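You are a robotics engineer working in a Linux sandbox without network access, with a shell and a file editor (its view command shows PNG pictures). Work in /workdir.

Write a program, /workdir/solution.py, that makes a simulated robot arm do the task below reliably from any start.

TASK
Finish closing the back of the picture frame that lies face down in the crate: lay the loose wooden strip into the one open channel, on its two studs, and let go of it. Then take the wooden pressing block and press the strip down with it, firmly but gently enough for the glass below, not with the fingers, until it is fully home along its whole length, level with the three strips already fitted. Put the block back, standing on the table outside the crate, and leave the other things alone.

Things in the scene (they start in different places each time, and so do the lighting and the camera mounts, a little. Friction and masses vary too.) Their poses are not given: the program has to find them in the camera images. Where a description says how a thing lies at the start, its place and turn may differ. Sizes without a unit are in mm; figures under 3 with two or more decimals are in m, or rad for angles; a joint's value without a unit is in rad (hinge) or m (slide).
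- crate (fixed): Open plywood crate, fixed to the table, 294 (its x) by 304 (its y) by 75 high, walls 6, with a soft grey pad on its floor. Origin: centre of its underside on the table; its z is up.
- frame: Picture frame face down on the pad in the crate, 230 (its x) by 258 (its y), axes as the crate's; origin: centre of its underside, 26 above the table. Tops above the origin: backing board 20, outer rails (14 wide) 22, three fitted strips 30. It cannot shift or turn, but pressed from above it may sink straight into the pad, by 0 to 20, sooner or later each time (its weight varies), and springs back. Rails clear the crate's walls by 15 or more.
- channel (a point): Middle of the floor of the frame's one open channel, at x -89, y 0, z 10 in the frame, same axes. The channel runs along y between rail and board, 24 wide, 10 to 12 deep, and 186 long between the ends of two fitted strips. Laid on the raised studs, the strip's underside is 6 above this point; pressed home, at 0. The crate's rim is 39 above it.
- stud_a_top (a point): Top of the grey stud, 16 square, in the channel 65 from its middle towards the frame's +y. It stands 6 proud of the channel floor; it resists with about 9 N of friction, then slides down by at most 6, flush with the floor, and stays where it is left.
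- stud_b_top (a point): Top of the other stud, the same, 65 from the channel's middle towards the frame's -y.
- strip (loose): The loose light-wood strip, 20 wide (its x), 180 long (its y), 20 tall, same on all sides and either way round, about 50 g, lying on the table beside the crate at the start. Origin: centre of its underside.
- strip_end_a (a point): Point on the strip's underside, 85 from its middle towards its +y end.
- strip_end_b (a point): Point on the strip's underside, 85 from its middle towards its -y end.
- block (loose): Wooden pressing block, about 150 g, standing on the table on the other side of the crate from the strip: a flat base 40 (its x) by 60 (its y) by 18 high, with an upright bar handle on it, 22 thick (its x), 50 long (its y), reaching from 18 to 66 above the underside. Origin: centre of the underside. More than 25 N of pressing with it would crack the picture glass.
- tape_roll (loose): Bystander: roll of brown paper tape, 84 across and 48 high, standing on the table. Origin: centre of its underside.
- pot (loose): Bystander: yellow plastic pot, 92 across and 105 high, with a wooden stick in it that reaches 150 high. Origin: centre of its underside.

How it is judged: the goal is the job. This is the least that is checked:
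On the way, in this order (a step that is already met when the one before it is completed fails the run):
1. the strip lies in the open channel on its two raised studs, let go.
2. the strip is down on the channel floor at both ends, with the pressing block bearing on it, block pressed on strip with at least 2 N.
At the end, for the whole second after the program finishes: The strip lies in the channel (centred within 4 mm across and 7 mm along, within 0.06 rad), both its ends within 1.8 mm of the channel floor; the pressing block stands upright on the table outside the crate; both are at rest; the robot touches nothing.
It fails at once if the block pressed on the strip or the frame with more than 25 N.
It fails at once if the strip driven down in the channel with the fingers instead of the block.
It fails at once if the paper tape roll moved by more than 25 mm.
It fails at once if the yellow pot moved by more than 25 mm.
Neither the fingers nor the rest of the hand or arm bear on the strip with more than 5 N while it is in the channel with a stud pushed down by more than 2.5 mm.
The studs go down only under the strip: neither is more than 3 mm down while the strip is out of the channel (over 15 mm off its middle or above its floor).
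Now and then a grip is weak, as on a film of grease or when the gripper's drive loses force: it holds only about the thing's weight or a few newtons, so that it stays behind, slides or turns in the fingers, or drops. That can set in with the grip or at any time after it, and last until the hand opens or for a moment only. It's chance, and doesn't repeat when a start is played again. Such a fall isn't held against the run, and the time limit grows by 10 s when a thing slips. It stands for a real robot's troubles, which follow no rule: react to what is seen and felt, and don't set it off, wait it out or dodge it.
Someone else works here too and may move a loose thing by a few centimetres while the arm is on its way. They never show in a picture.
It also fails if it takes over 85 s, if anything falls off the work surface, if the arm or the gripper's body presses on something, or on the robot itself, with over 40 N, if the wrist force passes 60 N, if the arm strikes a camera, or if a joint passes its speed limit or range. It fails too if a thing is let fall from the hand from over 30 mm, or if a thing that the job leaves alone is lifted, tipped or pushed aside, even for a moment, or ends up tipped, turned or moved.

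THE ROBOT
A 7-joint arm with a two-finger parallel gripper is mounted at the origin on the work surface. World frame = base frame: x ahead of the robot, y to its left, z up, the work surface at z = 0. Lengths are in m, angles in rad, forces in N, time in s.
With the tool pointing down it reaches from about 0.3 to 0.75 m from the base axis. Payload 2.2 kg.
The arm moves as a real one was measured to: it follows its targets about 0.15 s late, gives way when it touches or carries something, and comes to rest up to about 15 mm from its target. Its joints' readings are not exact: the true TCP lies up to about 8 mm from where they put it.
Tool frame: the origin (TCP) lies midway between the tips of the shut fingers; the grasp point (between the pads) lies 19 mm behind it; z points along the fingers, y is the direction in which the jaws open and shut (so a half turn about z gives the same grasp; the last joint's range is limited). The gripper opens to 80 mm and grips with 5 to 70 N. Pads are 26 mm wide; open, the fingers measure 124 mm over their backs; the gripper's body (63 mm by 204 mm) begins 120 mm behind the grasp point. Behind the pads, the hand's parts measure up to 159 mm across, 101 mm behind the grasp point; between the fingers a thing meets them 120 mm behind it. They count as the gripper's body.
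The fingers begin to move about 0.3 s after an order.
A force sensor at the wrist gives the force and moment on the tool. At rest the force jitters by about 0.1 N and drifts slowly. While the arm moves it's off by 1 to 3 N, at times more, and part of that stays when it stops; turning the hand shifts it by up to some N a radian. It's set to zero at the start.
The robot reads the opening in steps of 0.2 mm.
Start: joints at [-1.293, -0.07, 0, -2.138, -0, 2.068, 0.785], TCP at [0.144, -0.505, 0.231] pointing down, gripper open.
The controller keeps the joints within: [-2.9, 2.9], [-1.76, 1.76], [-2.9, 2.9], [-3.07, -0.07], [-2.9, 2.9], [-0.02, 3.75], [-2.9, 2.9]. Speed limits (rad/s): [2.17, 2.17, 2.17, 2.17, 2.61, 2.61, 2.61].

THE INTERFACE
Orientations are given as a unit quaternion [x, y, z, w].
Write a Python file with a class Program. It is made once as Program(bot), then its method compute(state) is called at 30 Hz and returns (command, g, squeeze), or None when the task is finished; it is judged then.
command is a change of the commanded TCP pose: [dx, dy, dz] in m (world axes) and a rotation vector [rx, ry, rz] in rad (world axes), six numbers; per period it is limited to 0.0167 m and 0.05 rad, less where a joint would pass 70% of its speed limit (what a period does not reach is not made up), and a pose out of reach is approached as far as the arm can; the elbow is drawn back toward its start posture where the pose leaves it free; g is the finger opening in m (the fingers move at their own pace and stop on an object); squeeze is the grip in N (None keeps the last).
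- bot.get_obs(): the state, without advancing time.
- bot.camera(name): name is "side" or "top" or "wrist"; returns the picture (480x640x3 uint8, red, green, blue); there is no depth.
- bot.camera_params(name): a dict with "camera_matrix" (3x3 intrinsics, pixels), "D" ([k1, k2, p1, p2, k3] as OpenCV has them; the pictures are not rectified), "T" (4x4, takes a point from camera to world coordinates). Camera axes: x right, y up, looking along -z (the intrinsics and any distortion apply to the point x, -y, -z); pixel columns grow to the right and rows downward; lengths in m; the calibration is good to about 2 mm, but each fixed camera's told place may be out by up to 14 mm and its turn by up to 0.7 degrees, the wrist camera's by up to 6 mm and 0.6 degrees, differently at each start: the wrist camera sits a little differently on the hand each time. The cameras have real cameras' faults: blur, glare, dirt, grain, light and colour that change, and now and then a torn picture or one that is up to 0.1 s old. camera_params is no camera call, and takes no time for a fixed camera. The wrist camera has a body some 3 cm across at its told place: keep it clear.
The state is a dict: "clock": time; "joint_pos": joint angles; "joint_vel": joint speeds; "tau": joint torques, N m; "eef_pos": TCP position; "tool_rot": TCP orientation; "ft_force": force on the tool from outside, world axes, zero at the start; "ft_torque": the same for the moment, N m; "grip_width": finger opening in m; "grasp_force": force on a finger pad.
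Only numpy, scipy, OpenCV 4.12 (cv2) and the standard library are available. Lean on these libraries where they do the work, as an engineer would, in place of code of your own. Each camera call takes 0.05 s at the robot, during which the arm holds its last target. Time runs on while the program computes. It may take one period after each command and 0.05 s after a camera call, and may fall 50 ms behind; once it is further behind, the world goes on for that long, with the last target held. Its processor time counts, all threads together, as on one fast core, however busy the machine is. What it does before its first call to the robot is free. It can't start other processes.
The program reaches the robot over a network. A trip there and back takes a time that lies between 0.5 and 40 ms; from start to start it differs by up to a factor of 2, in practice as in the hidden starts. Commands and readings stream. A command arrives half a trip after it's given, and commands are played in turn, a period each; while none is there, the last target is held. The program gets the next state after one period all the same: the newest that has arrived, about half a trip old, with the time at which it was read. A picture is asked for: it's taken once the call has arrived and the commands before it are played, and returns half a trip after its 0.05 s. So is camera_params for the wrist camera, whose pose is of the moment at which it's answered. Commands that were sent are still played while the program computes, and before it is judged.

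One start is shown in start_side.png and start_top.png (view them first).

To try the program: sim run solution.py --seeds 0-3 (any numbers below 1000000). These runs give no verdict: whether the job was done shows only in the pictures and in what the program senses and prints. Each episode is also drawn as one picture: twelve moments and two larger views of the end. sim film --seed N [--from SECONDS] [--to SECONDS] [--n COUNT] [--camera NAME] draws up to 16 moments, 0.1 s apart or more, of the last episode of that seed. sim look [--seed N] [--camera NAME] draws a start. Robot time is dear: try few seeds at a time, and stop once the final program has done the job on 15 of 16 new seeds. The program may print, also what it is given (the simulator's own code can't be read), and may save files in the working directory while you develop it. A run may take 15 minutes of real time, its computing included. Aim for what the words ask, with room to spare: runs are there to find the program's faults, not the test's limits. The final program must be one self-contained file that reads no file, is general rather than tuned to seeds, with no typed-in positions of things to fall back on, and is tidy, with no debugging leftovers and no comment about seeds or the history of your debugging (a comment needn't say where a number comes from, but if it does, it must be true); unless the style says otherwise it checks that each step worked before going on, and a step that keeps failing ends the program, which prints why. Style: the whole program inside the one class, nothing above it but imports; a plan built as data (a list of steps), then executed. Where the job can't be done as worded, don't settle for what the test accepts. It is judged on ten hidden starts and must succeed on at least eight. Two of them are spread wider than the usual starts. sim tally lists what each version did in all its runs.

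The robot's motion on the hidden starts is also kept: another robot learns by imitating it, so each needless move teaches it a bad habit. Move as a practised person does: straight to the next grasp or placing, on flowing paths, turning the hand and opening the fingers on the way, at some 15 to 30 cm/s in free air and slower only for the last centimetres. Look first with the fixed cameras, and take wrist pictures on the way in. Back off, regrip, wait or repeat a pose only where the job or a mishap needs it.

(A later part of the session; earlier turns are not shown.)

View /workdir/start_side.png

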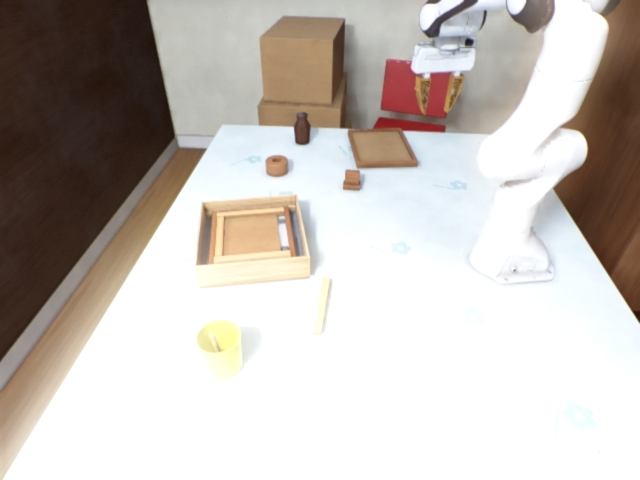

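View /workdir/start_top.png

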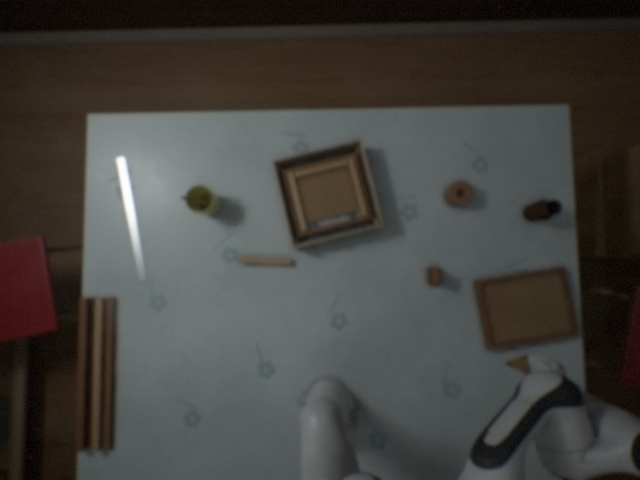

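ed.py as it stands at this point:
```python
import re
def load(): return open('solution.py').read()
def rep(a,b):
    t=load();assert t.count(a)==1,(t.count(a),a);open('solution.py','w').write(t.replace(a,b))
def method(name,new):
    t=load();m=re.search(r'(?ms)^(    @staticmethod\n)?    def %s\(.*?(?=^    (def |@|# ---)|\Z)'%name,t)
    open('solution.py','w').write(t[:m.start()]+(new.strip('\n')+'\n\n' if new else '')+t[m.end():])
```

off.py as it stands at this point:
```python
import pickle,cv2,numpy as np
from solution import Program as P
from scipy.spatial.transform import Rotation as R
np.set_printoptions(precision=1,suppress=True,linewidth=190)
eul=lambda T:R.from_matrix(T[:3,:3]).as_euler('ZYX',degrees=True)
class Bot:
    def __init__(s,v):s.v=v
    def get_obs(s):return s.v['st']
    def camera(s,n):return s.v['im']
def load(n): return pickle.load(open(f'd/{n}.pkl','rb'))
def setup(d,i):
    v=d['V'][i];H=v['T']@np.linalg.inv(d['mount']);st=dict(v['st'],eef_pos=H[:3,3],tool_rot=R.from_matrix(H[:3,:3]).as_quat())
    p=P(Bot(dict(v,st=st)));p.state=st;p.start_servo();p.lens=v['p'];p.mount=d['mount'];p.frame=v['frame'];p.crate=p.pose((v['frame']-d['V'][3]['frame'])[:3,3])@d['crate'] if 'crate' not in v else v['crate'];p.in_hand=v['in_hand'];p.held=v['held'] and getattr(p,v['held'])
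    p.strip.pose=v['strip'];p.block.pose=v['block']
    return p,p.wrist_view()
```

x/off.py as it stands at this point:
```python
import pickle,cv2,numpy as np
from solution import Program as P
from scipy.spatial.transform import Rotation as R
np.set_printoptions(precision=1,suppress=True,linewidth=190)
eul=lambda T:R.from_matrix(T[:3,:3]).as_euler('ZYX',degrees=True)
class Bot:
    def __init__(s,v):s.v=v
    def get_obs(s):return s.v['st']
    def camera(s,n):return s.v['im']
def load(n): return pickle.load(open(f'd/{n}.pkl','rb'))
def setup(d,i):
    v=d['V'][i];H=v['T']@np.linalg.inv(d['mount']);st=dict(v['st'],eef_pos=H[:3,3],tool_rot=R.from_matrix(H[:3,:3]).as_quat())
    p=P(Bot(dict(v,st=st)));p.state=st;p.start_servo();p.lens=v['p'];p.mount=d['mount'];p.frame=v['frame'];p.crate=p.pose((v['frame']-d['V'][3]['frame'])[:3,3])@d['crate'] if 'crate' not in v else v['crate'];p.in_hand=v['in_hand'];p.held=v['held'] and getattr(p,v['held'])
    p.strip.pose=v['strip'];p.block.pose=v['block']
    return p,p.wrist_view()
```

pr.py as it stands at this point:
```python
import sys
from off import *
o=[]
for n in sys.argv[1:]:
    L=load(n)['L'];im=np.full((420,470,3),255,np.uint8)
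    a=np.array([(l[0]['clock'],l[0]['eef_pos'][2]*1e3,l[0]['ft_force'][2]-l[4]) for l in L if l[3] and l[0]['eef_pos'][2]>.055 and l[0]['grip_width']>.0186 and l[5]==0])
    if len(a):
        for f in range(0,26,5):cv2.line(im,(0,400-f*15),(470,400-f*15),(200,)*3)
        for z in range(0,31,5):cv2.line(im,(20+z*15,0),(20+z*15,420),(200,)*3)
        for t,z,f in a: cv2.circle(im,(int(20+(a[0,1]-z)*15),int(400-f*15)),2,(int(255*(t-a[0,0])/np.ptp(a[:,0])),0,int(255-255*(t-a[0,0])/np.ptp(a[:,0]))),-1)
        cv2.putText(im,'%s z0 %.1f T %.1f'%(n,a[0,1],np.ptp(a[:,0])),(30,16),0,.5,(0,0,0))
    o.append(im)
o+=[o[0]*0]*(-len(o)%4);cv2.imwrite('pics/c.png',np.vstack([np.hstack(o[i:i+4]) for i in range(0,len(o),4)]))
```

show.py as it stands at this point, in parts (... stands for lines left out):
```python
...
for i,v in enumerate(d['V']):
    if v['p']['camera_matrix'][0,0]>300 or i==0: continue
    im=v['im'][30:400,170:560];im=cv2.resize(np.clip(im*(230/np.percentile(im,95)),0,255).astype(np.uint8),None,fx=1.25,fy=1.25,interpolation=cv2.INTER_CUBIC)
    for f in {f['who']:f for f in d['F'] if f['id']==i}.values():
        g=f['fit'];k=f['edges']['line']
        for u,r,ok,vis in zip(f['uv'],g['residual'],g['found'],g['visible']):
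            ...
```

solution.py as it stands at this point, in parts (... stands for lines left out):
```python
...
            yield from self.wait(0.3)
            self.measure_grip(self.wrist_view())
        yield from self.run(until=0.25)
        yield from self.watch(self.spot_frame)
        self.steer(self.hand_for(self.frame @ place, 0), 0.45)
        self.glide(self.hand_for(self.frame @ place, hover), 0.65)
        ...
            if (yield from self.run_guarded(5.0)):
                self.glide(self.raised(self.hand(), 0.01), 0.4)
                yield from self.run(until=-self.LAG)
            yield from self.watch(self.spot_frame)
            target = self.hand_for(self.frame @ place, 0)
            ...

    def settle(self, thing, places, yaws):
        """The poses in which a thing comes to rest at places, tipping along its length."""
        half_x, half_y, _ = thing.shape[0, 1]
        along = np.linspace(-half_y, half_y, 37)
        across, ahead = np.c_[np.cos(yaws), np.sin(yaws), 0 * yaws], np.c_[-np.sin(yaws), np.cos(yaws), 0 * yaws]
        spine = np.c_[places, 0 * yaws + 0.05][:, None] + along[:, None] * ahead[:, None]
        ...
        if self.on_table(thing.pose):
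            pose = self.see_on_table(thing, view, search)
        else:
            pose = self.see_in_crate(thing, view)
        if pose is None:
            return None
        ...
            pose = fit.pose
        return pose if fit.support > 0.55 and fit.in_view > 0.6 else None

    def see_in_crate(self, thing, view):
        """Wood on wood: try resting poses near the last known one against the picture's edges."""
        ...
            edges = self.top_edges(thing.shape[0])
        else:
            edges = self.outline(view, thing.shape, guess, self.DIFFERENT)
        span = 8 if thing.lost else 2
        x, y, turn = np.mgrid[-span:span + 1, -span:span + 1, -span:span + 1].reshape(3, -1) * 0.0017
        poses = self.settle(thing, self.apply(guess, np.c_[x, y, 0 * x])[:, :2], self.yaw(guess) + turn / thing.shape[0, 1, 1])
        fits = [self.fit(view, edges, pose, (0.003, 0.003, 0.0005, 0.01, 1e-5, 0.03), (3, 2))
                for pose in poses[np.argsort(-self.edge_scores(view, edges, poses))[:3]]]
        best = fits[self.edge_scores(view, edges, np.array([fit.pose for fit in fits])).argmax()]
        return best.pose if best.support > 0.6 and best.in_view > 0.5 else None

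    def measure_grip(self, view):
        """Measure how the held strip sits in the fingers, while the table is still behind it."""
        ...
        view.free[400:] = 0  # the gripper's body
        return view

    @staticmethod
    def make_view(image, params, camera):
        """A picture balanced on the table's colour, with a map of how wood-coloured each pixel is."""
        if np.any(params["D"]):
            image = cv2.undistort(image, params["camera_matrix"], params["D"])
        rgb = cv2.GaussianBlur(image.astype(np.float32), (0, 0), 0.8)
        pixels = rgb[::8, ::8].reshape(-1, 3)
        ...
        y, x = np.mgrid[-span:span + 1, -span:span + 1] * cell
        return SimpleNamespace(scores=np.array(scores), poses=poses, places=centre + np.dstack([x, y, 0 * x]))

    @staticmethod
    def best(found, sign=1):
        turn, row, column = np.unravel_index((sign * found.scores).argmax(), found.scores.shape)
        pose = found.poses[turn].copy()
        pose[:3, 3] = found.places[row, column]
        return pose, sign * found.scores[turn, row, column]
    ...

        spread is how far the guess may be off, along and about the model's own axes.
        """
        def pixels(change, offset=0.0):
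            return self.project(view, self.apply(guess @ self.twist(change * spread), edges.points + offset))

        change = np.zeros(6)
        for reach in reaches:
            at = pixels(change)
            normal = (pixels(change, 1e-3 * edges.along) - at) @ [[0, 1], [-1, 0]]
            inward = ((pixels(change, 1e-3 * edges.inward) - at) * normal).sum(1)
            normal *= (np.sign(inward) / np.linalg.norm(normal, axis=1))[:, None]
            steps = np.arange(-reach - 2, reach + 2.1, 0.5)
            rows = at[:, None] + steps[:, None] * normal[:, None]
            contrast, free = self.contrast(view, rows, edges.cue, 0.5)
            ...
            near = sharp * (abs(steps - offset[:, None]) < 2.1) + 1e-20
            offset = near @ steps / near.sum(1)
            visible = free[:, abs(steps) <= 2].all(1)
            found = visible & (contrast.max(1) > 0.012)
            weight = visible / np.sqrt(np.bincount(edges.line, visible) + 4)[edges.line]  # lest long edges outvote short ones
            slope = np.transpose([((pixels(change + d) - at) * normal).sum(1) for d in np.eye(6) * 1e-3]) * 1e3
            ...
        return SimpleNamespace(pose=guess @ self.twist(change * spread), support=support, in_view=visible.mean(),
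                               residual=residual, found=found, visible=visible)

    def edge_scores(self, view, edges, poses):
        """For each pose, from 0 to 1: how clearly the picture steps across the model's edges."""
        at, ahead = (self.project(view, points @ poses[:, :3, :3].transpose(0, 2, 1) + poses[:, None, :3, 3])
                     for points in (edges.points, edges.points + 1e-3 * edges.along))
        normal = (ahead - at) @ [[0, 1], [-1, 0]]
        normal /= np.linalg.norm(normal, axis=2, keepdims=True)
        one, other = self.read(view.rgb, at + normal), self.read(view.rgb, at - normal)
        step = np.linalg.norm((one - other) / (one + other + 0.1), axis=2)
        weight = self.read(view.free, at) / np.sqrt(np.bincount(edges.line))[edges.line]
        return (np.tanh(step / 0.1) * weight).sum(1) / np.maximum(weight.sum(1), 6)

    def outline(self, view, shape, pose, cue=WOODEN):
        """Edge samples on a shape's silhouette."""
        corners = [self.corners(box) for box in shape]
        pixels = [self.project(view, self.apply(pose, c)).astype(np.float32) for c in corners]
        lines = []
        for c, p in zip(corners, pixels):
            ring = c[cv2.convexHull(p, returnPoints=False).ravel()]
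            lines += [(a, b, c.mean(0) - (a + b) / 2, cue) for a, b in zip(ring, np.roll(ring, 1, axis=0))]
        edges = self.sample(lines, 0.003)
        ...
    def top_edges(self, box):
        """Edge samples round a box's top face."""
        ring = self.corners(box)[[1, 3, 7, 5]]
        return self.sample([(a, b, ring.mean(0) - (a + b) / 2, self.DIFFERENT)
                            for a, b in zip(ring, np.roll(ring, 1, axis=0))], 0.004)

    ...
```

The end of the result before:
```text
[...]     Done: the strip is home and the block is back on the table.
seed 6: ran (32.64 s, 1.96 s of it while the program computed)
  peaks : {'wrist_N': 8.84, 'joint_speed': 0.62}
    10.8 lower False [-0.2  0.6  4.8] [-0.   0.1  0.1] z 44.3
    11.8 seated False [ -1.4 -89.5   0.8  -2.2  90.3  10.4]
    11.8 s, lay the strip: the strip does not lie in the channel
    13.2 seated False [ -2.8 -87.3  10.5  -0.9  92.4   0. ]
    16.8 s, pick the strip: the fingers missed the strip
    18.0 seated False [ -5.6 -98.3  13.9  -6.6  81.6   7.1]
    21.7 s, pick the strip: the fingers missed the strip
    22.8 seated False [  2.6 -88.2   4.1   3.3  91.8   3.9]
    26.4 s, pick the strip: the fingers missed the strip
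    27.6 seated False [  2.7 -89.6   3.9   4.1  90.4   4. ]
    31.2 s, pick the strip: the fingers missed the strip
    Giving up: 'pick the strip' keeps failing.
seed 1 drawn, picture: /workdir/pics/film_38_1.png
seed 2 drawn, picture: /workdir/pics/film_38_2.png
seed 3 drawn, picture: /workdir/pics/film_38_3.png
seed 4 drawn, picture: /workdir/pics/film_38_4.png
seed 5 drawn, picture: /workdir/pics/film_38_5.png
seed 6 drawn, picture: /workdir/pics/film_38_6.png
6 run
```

```bash
cd /workdir; for i in 1 2 3 4 5 6; do cp d/r$i.pkl d/b$i.pkl; done; sed -i "s/{f\['who'\]:f for f in d\['F'\] if f\['id'\]==i}/{f['who']:f for f in d['F'] if f['id']==i}/" show.py; python3 show.py 3 >/dev/null; cp pics/b.png pics/c.png; python3 show.py 6 > /dev/null
```

View /workdir/pics/c.png

View /workdir/pics/b.png

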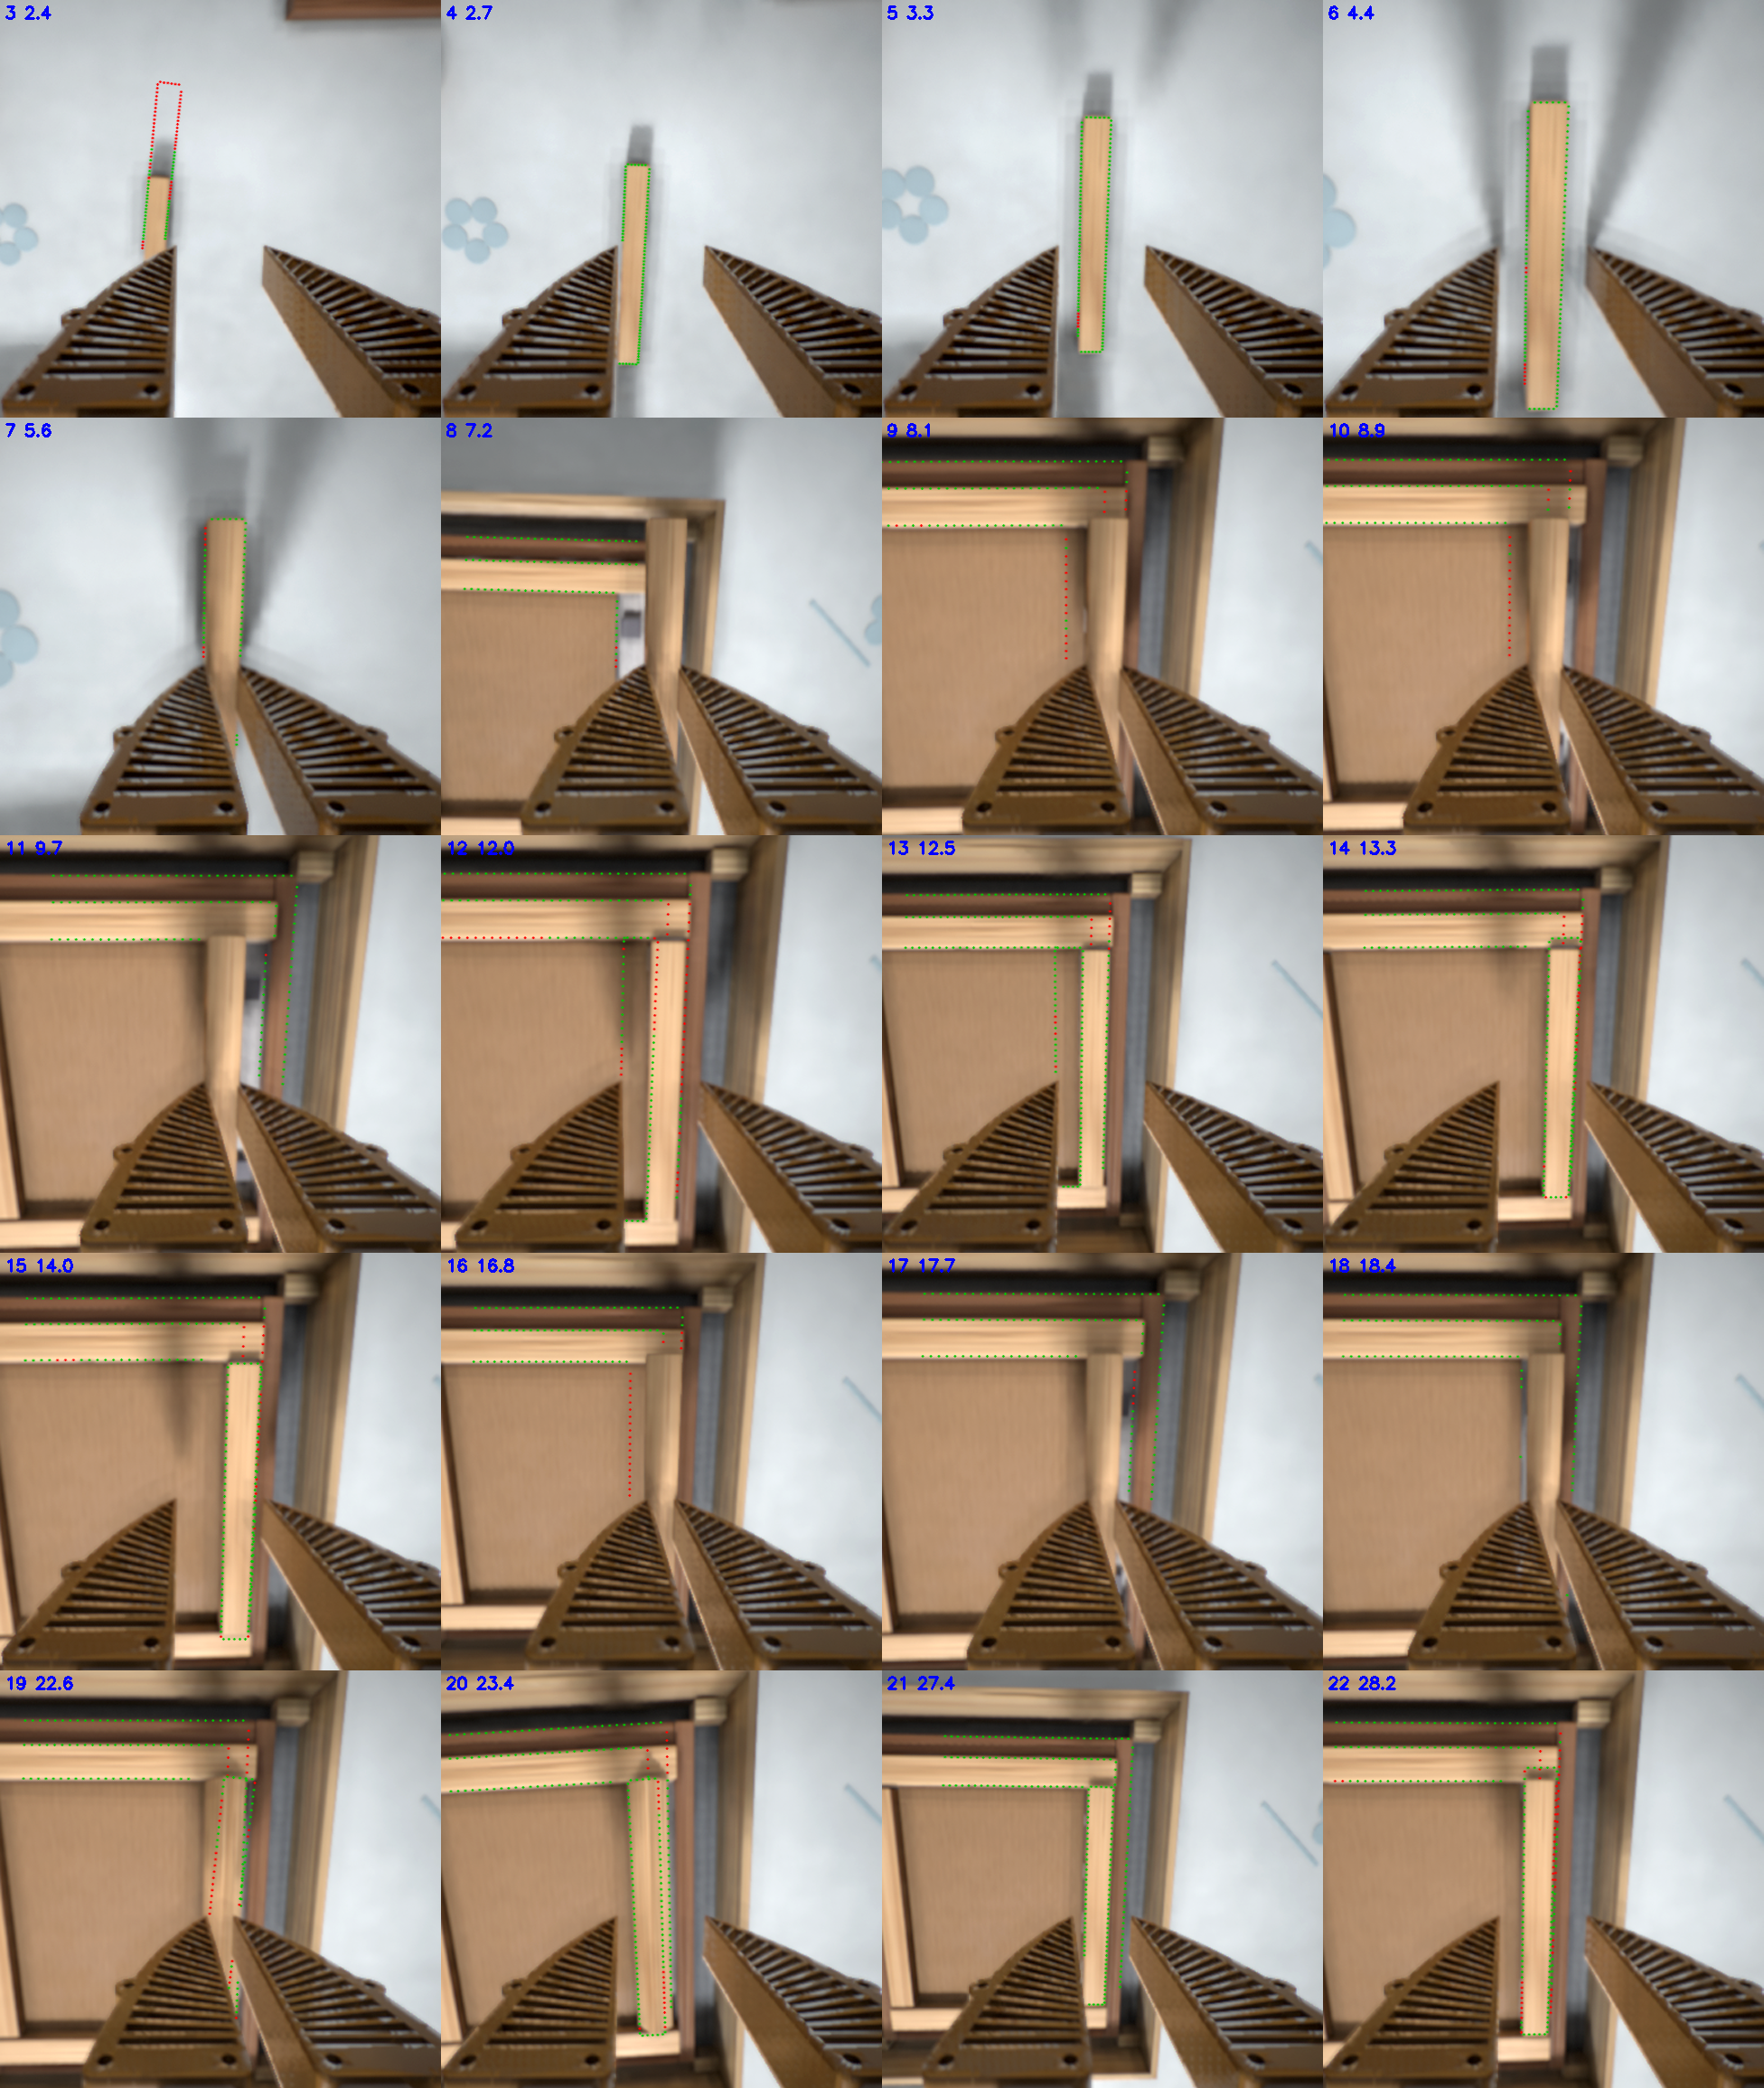

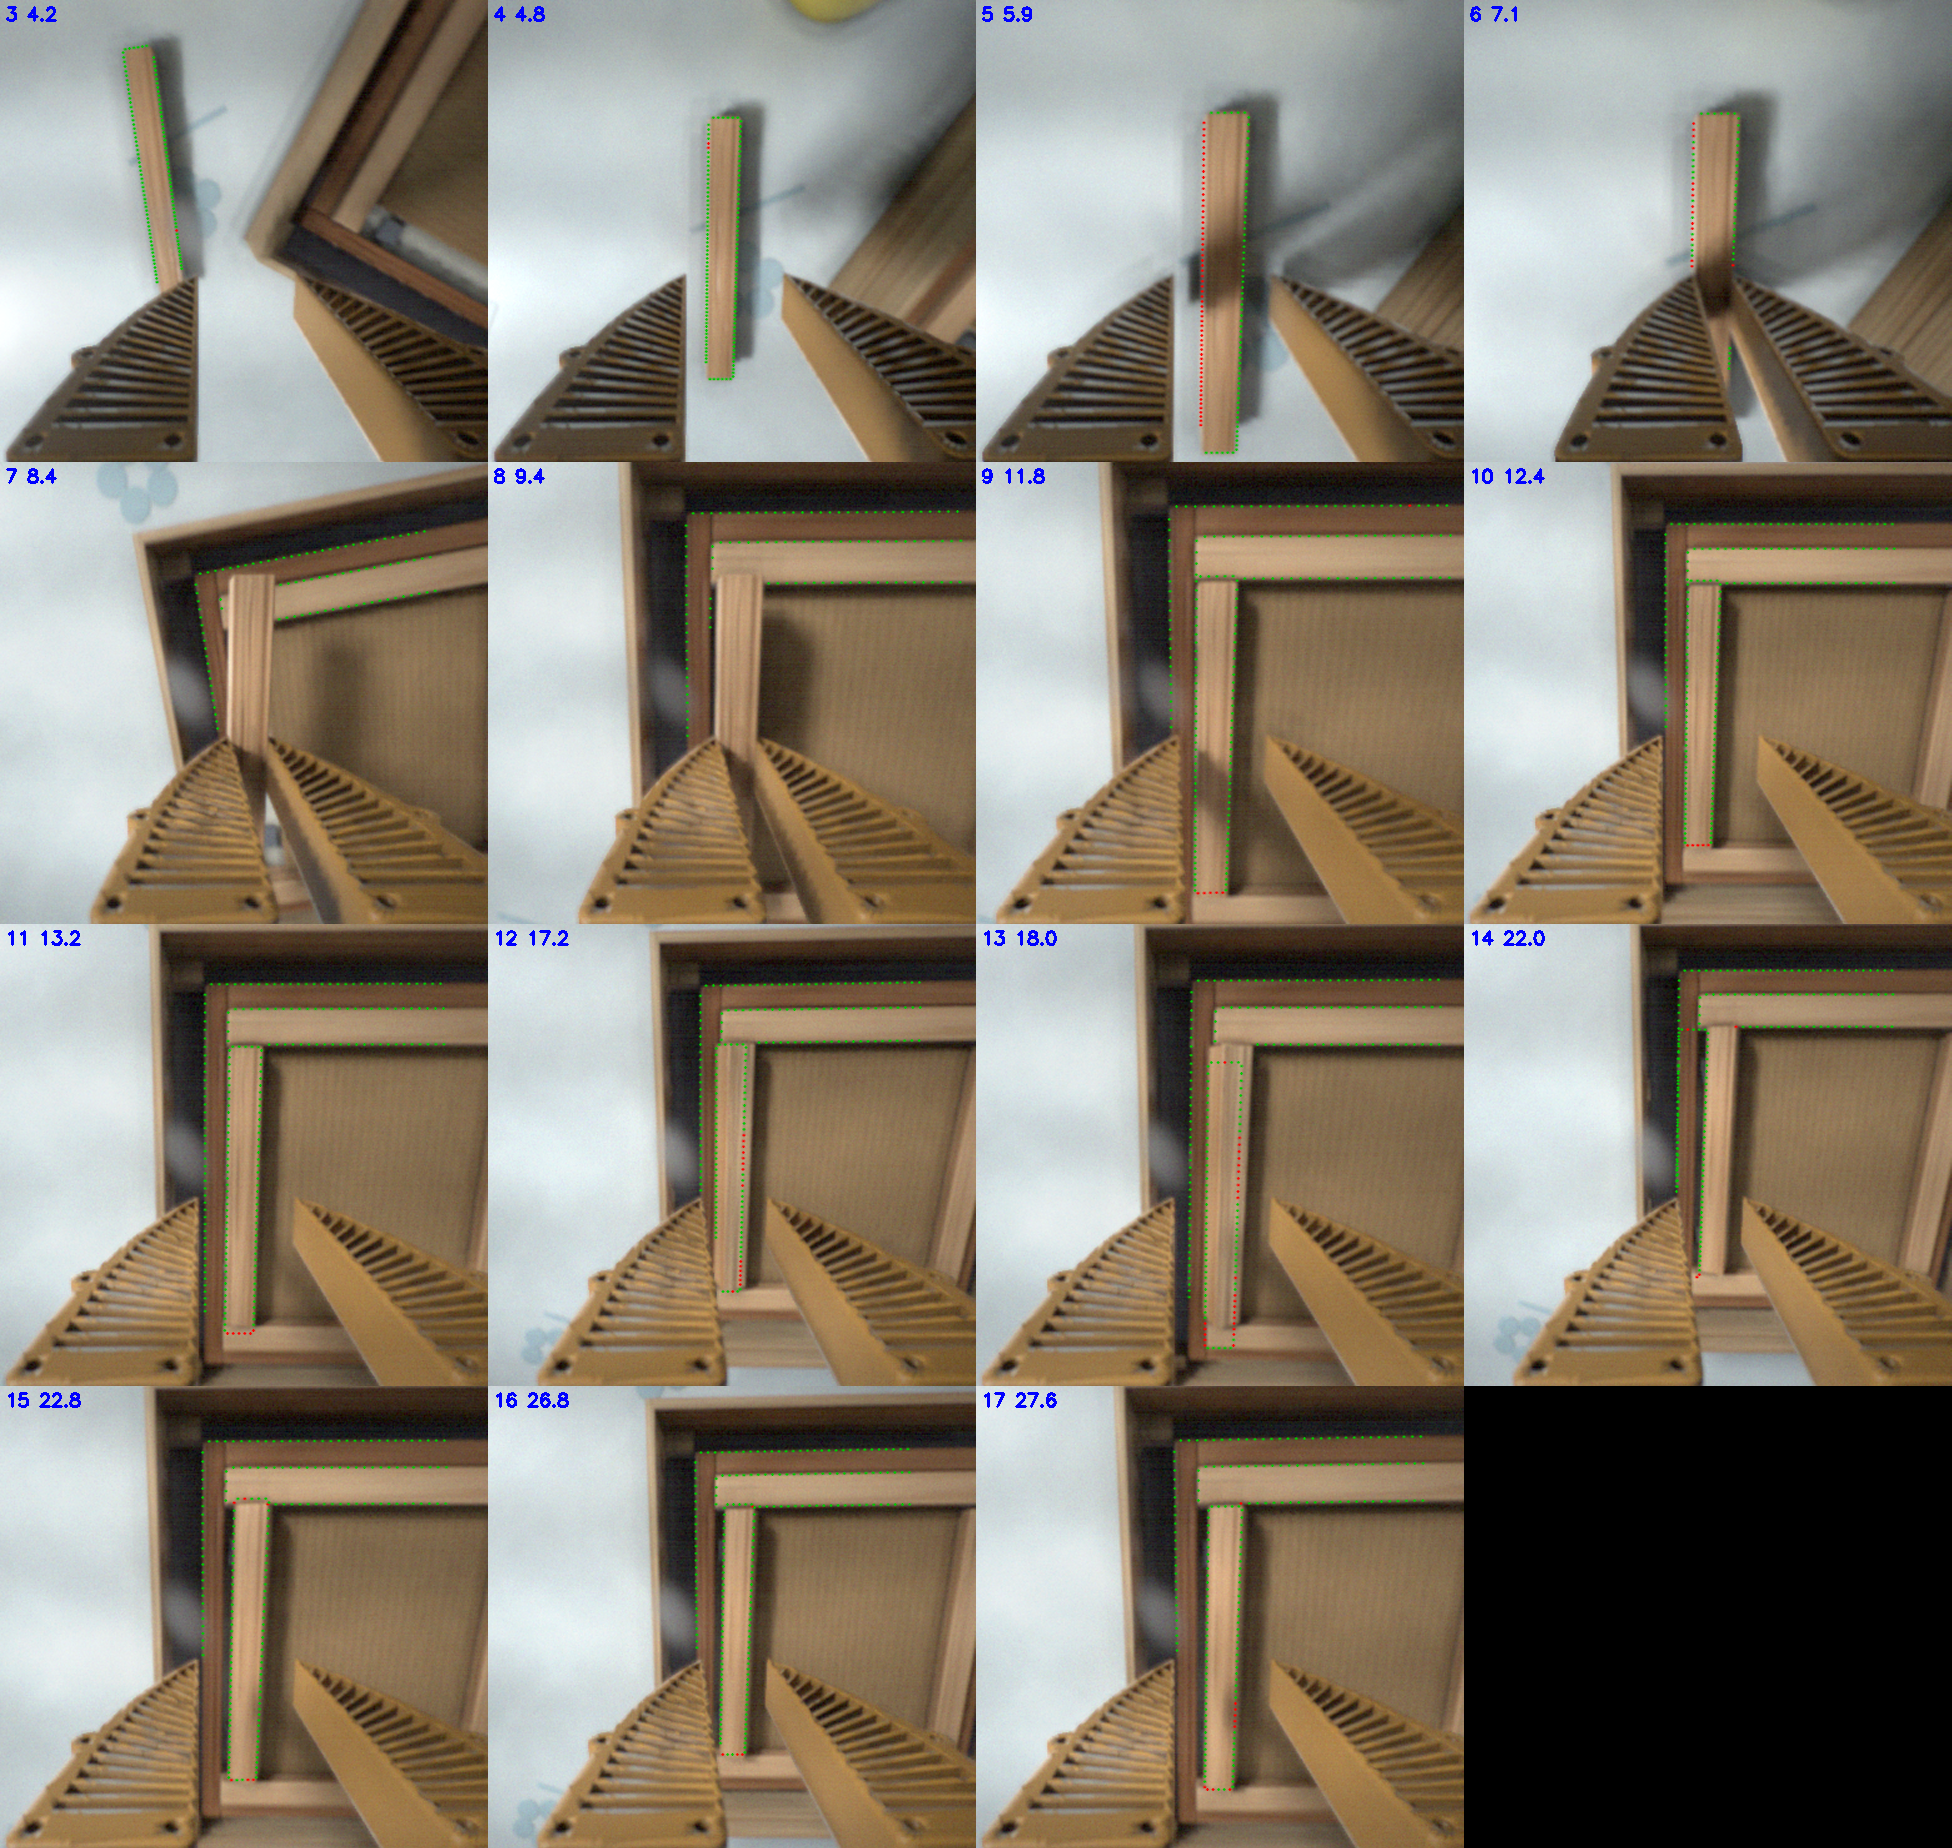

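```bash
cd /workdir; python3 - <<'E'
from ed import *
t=load().replace("145, 75)","145, 49)");open('solution.py','w').write(t)
rep("found = visible & (contrast.max(1) > 0.012)","found = visible & (contrast.max(1) > 0.02)")
rep("        half_x, half_y, _ = thing.shape[0, 1]\n","        half_x, half_y, _ = thing.shape[0, 1] - 0.002\n")
rep("ring.mean(0) - (a + b) / 2, self.DIFFERENT)","ring.mean(0) - (a + b) / 2, self.LIGHTER)")
method('edge_scores','''
    def edge_scores(self, view, edges, poses):
        """For each pose, from 0 to 1: how clearly the picture steps across the model's edges."""
        at, normal = self.trace(view, edges, poses)
        inner, outer = self.read(view.rgb, at + 1.5 * normal), self.read(view.rgb, at - 1.5 * normal)
        step = (inner - outer) / (inner + outer + 0.2)
        step = np.where(edges.cue == self.LIGHTER, 1.7 * step.mean(2), np.linalg.norm(step, axis=2))
        weight = self.read(view.free, at) / np.sqrt(np.bincount(edges.line)[edges.line])
        return (np.tanh(step / 0.12) * weight).sum(1) / np.maximum(weight.sum(1), 10)

    def trace(self, view, edges, pose):
        """Where edge samples show for a pose (or a stack of poses), and their inward normals there."""
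        at, ahead, inside = (self.project(view, self.apply(pose, edges.points + 1e-3 * step))
                             for step in (0, edges.along, edges.inward))
        normal = (ahead - at) @ [[0, 1], [-1, 0]]
        normal *= (np.sign(((inside - at) * normal).sum(-1)) / np.linalg.norm(normal, axis=-1))[..., None]
        return at, normal
''')
rep('''        def pixels(change, offset=0.0):
            return self.project(view, self.apply(guess @ self.twist(change * spread), edges.points + offset))
''','''        def pixels(change):
            return self.project(view, self.apply(guess @ self.twist(change * spread), edges.points))
''')
rep('''            at = pixels(change)
            normal = (pixels(change, 1e-3 * edges.along) - at) @ [[0, 1], [-1, 0]]
            inward = ((pixels(change, 1e-3 * edges.inward) - at) * normal).sum(1)
            normal *= (np.sign(inward) / np.linalg.norm(normal, axis=1))[:, None]
''','''            at, normal = self.trace(view, edges, guess @ self.twist(change * spread))
''')
method('apply','''
    @staticmethod
    def apply(pose, points):
        return (np.insert(points, 3, 1, axis=-1) @ np.swapaxes(pose, -1, -2))[..., :3]
''')
rep("(0.003, 0.003, 0.0005, 0.01, 1e-5, 0.03), (3, 2))","(0.002, 0.002, 1e-5, 1e-5, 1e-5, 0.03), (3, 2))")
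rep('''        best = fits[self.edge_scores(view, edges, np.array([fit.pose for fit in fits])).argmax()]
        return best.pose if best.support > 0.6 and best.in_view > 0.5 else None
''','''        scores = self.edge_scores(view, edges, np.array([fit.pose for fit in fits]))
        best = fits[scores.argmax()]
        return best.pose if scores.max() > 0.4 and best.in_view > 0.5 else None
''')
rep("span = 8 if thing.lost else 2\n        x, y, turn = np.mgrid[-span:span + 1, -span:span + 1, -span:span + 1].reshape(3, -1) * 0.0017","span = 6 if thing.lost else 2\n        x, y, turn = np.mgrid[-span:span + 1, -span:span + 1, -span:span + 1].reshape(3, -1) * 0.0023")
E
cat > t5.py <<'E'
from off import *
import time,sys
cv2.setNumThreads(1)
for n in sys.argv[1:]:
    d=load(n);print(n)
    for i in sorted({f['id'] for f in d['F'] if f['who']=='spot_frame'}):
        p,v=setup(d,i);p.crate=p.crate.copy();last=[];o=p.fit;sc=[];oe=p.edge_scores
        def fit(v,e,*a):
            r=o(v,e,*a);last.append(r);return r
        def es(*a):
            r=oe(*a);sc.append(r.max());return r
        p.fit=fit;p.edge_scores=es;p.frame_from_top=p.frame;t=time.time()
        if any(f['who']=='see_in_crate' and f['id']==i for f in d['F']):
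            r=p.spot(p.strip,v);ex=(r is not None,'%.2f'%sc[-1],p.apply(np.linalg.inv(p.channel(.006))@p.strip.pose,[(0,-.09,0),(0,.09,0)]).ravel()*1e3)
        else: ex=(p.spot_frame(v) is not None,)
        print(' ',i,'%.0fms'%((time.time()-t)*1e3),p.frame[:2,3]*1e3,'%.1f'%eul(p.frame)[0],['%.2f'%g.support for g in last[:2]],*ex)
E
OMP_NUM_THREADS=1 python3 t5.py b1 b2 b3 b4 b5 b6; python3 pr.py b1 b2 b4 b5; python3 show.py 5 >/dev/null
```

View /workdir/pics/c.png

View /workdir/pics/a.png

```text
b1
  12 41ms [685.5 -77.4] 44.5 ['1.00', '0.99'] True
  13 46ms [684.4 -76.2] 44.6 ['1.00', '1.00'] True
  14 46ms [684.3 -76. ] 44.7 ['1.00', '1.00'] True 0.87 [  0.7  90.    0.    0.8 -90.    0. ]
  15 44ms [685.2 -75.6] 44.6 ['1.00', '1.00'] True 0.94 [  0.4  89.4   0.    0.4 -90.6   0. ]
  16 49ms [685. -76.] 44.7 ['1.00', '1.00'] True 0.93 [  0.5  89.4   0.    0.4 -90.6   0. ]
  20 35ms [684.2 -75.8] 44.7 ['1.00', '0.95'] True
  21 33ms [684.3 -75.7] 44.7 ['1.00', '1.00'] True
b2
  9 40ms [611.7  68.8] -43.7 ['0.98', '1.00'] True
  10 40ms [610.6  69.4] -43.7 ['0.98', '1.00'] True
  11 47ms [610.6  69.6] -43.8 ['0.96', '1.00'] True 0.86 [ -0.4 -89.6   0.    0.5  90.4   0. ]
  12 48ms [610.6  69.1] -43.8 ['0.94', '1.00'] True 0.97 [ -0.6 -89.3   0.    0.   90.7   0. ]
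  13 46ms [610.6  68.9] -43.7 ['0.94', '1.00'] True 0.93 [ -0.7 -89.3   0.   -0.   90.7   0. ]
  18 35ms [609.5  69. ] -43.8 ['0.96', '1.00'] True
  19 32ms [610.7  69.1] -43.7 ['0.93', '1.00'] True
b3
  8 40ms [601.9  84.1] 7.1 ['0.97', '0.97'] True
  9 36ms [600.5  83.5] 7.0 ['1.00', '1.00'] True
  10 36ms [600.4  83.6] 6.9 ['0.94', '0.92'] True
  11 35ms [600.5  83.9] 6.9 ['0.98', '0.99'] True
  12 48ms [600.2  83.4] 7.0 ['0.99', '1.00'] True 0.85 [  1.5  90.4  -0.    1.  -89.6  -0. ]
  13 40ms [601.3  83.4] 7.0 ['1.00', '1.00'] True 0.90 [  1.2  90.3   0.    0.9 -89.7   0. ]
  14 40ms [601.   84.1] 6.9 ['1.00', '1.00'] True 0.91 [  1.1  90.2  -0.    0.9 -89.8  -0. ]
  15 40ms [599.9  83.6] 7.0 ['1.00', '1.00'] False 0.12 [  4.3  84.4   7.1   3.9 -95.5  13.9]
  16 36ms [600.6  83.6] 7.0 ['1.00', '1.00'] True
  17 35ms [600.5  83.6] 6.9 ['0.94', '0.95'] True
  18 31ms [600.6  83.4] 7.0 ['0.99', '1.00'] True
  19 37ms [600.4  83.6] 6.9 ['0.96', '0.99'] True 0.53 [  4.1  87.4   4.    6.3 -92.5   4. ]
  20 41ms [601.1  83.6] 7.0 ['1.00', '0.99'] False 0.18 [ 12.7  87.4   6.    0.  -92.2   5.9]
  21 43ms [601.7  83.7] 7.0 ['1.00', '1.00'] True 0.99 [  0.4  87.4  -0.    0.3 -92.6  -0. ]
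  22 45ms [600.9  83.5] 7.0 ['1.00', '1.00'] True 0.98 [  0.4  87.3  -0.    0.5 -92.7  -0. ]
  23 37ms [600.6  83.7] 7.0 ['0.99', '1.00'] True
  24 37ms [600.5  83.8] 6.8 ['0.95', '0.96'] True
  25 36ms [600.8  83.3] 6.9 ['1.00', '1.00'] True
  26 42ms [600.3  83.4] 7.0 ['0.99', '1.00'] True 0.98 [  1.4  87.6   0.    1.5 -92.4   0. ]
  27 42ms [601.4  83.5] 7.0 ['1.00', '1.00'] True 0.99 [  1.2  87.4   0.    1.5 -92.6   0. ]
  28 44ms [600.9  84.2] 7.0 ['1.00', '1.00'] True 0.99 [  1.2  87.1  -0.    1.5 -92.9  -0. ]
  29 44ms [599.9  83.6] 7.0 ['1.00', '1.00'] False 0.03 [  4.2  81.4   7.1   4.5 -98.5  14.2]
b4
  7 37ms [708.2  20.1] -44.6 ['1.00', '1.00'] True
  8 37ms [706.6  21.7] -44.5 ['0.97', '1.00'] True
  9 45ms [706.7  21.8] -44.5 ['1.00', '1.00'] True 0.89 [ -0.2 -90.4   0.    0.3  89.6   0. ]
  10 44ms [706.8  21.2] -44.5 ['1.00', '1.00'] True 0.97 [ -0.3 -90.1   0.    0.2  89.9   0. ]
  11 45ms [706.9  21.2] -44.4 ['1.00', '1.00'] True 0.96 [ -0.4 -89.8   0.    0.2  90.2   0. ]
  15 36ms [706.3  21.2] -44.3 ['1.00', '0.96'] True
  16 32ms [706.7  21.2] -44.5 ['1.00', '1.00'] True
  17 32ms [706.8  21.8] -44.5 ['1.00', '1.00'] True
b5
  8 37ms [549.5  99.4] -23.7 ['0.89', '0.96'] True
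  9 41ms [553.   98.2] -23.5 ['0.92', '1.00'] True
  10 47ms [553.   98.4] -23.6 ['0.89', '1.00'] True 0.95 [  0.3 -90.1   0.    0.4  89.9   0. ]
  15 31ms [555.   98.2] -23.8 ['0.96', '0.97'] True
  16 34ms [553.5  98.2] -23.5 ['0.94', '1.00'] True
b6
  7 36ms [590.6 100.8] -14.5 ['0.99', '1.00'] True
  8 37ms [591.  100.6] -14.3 ['0.99', '1.00'] True
  9 46ms [591.4 100.9] -14.3 ['0.98', '1.00'] True 0.81 [ -2.3 -90.1   7.3  -0.9  89.8   0.1]
  10 49ms [591.7 100.3] -14.3 ['1.00', '1.00'] True 0.86 [ -1.4 -89.4   0.   -1.   90.6   0. ]
  11 47ms [591.5 100.1] -14.3 ['1.00', '1.00'] True 0.89 [ -1.5 -89.4   0.   -0.8  90.6   0. ]
  12 45ms [591.6 100.3] -14.4 ['1.00', '1.00'] True 0.58 [ -4.8 -88.6   6.   -5.8  91.4   6. ]
  13 44ms [591.7 100.4] -14.3 ['0.97', '1.00'] True 0.56 [ -5.2 -88.8   6.   -6.2  91.2   6. ]
  14 47ms [592.6 100.1] -14.3 ['0.97', '0.99'] True 0.80 [   0.9 -100.8   14.3    2.4   79.     7.1]
  15 42ms [591.4 100.1] -14.3 ['0.99', '0.99'] True 0.87 [  3.1 -87.8   0.    3.9  92.2   0. ]
  16 42ms [592.3 100. ] -14.3 ['0.98', '0.99'] True 0.89 [  2.8 -89.2   0.    4.6  90.7   0. ]
  17 43ms [591.7 100.5] -14.3 ['0.97', '0.99'] True 0.87 [  3.2 -89.3  -0.    4.   90.7   4.6]
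```

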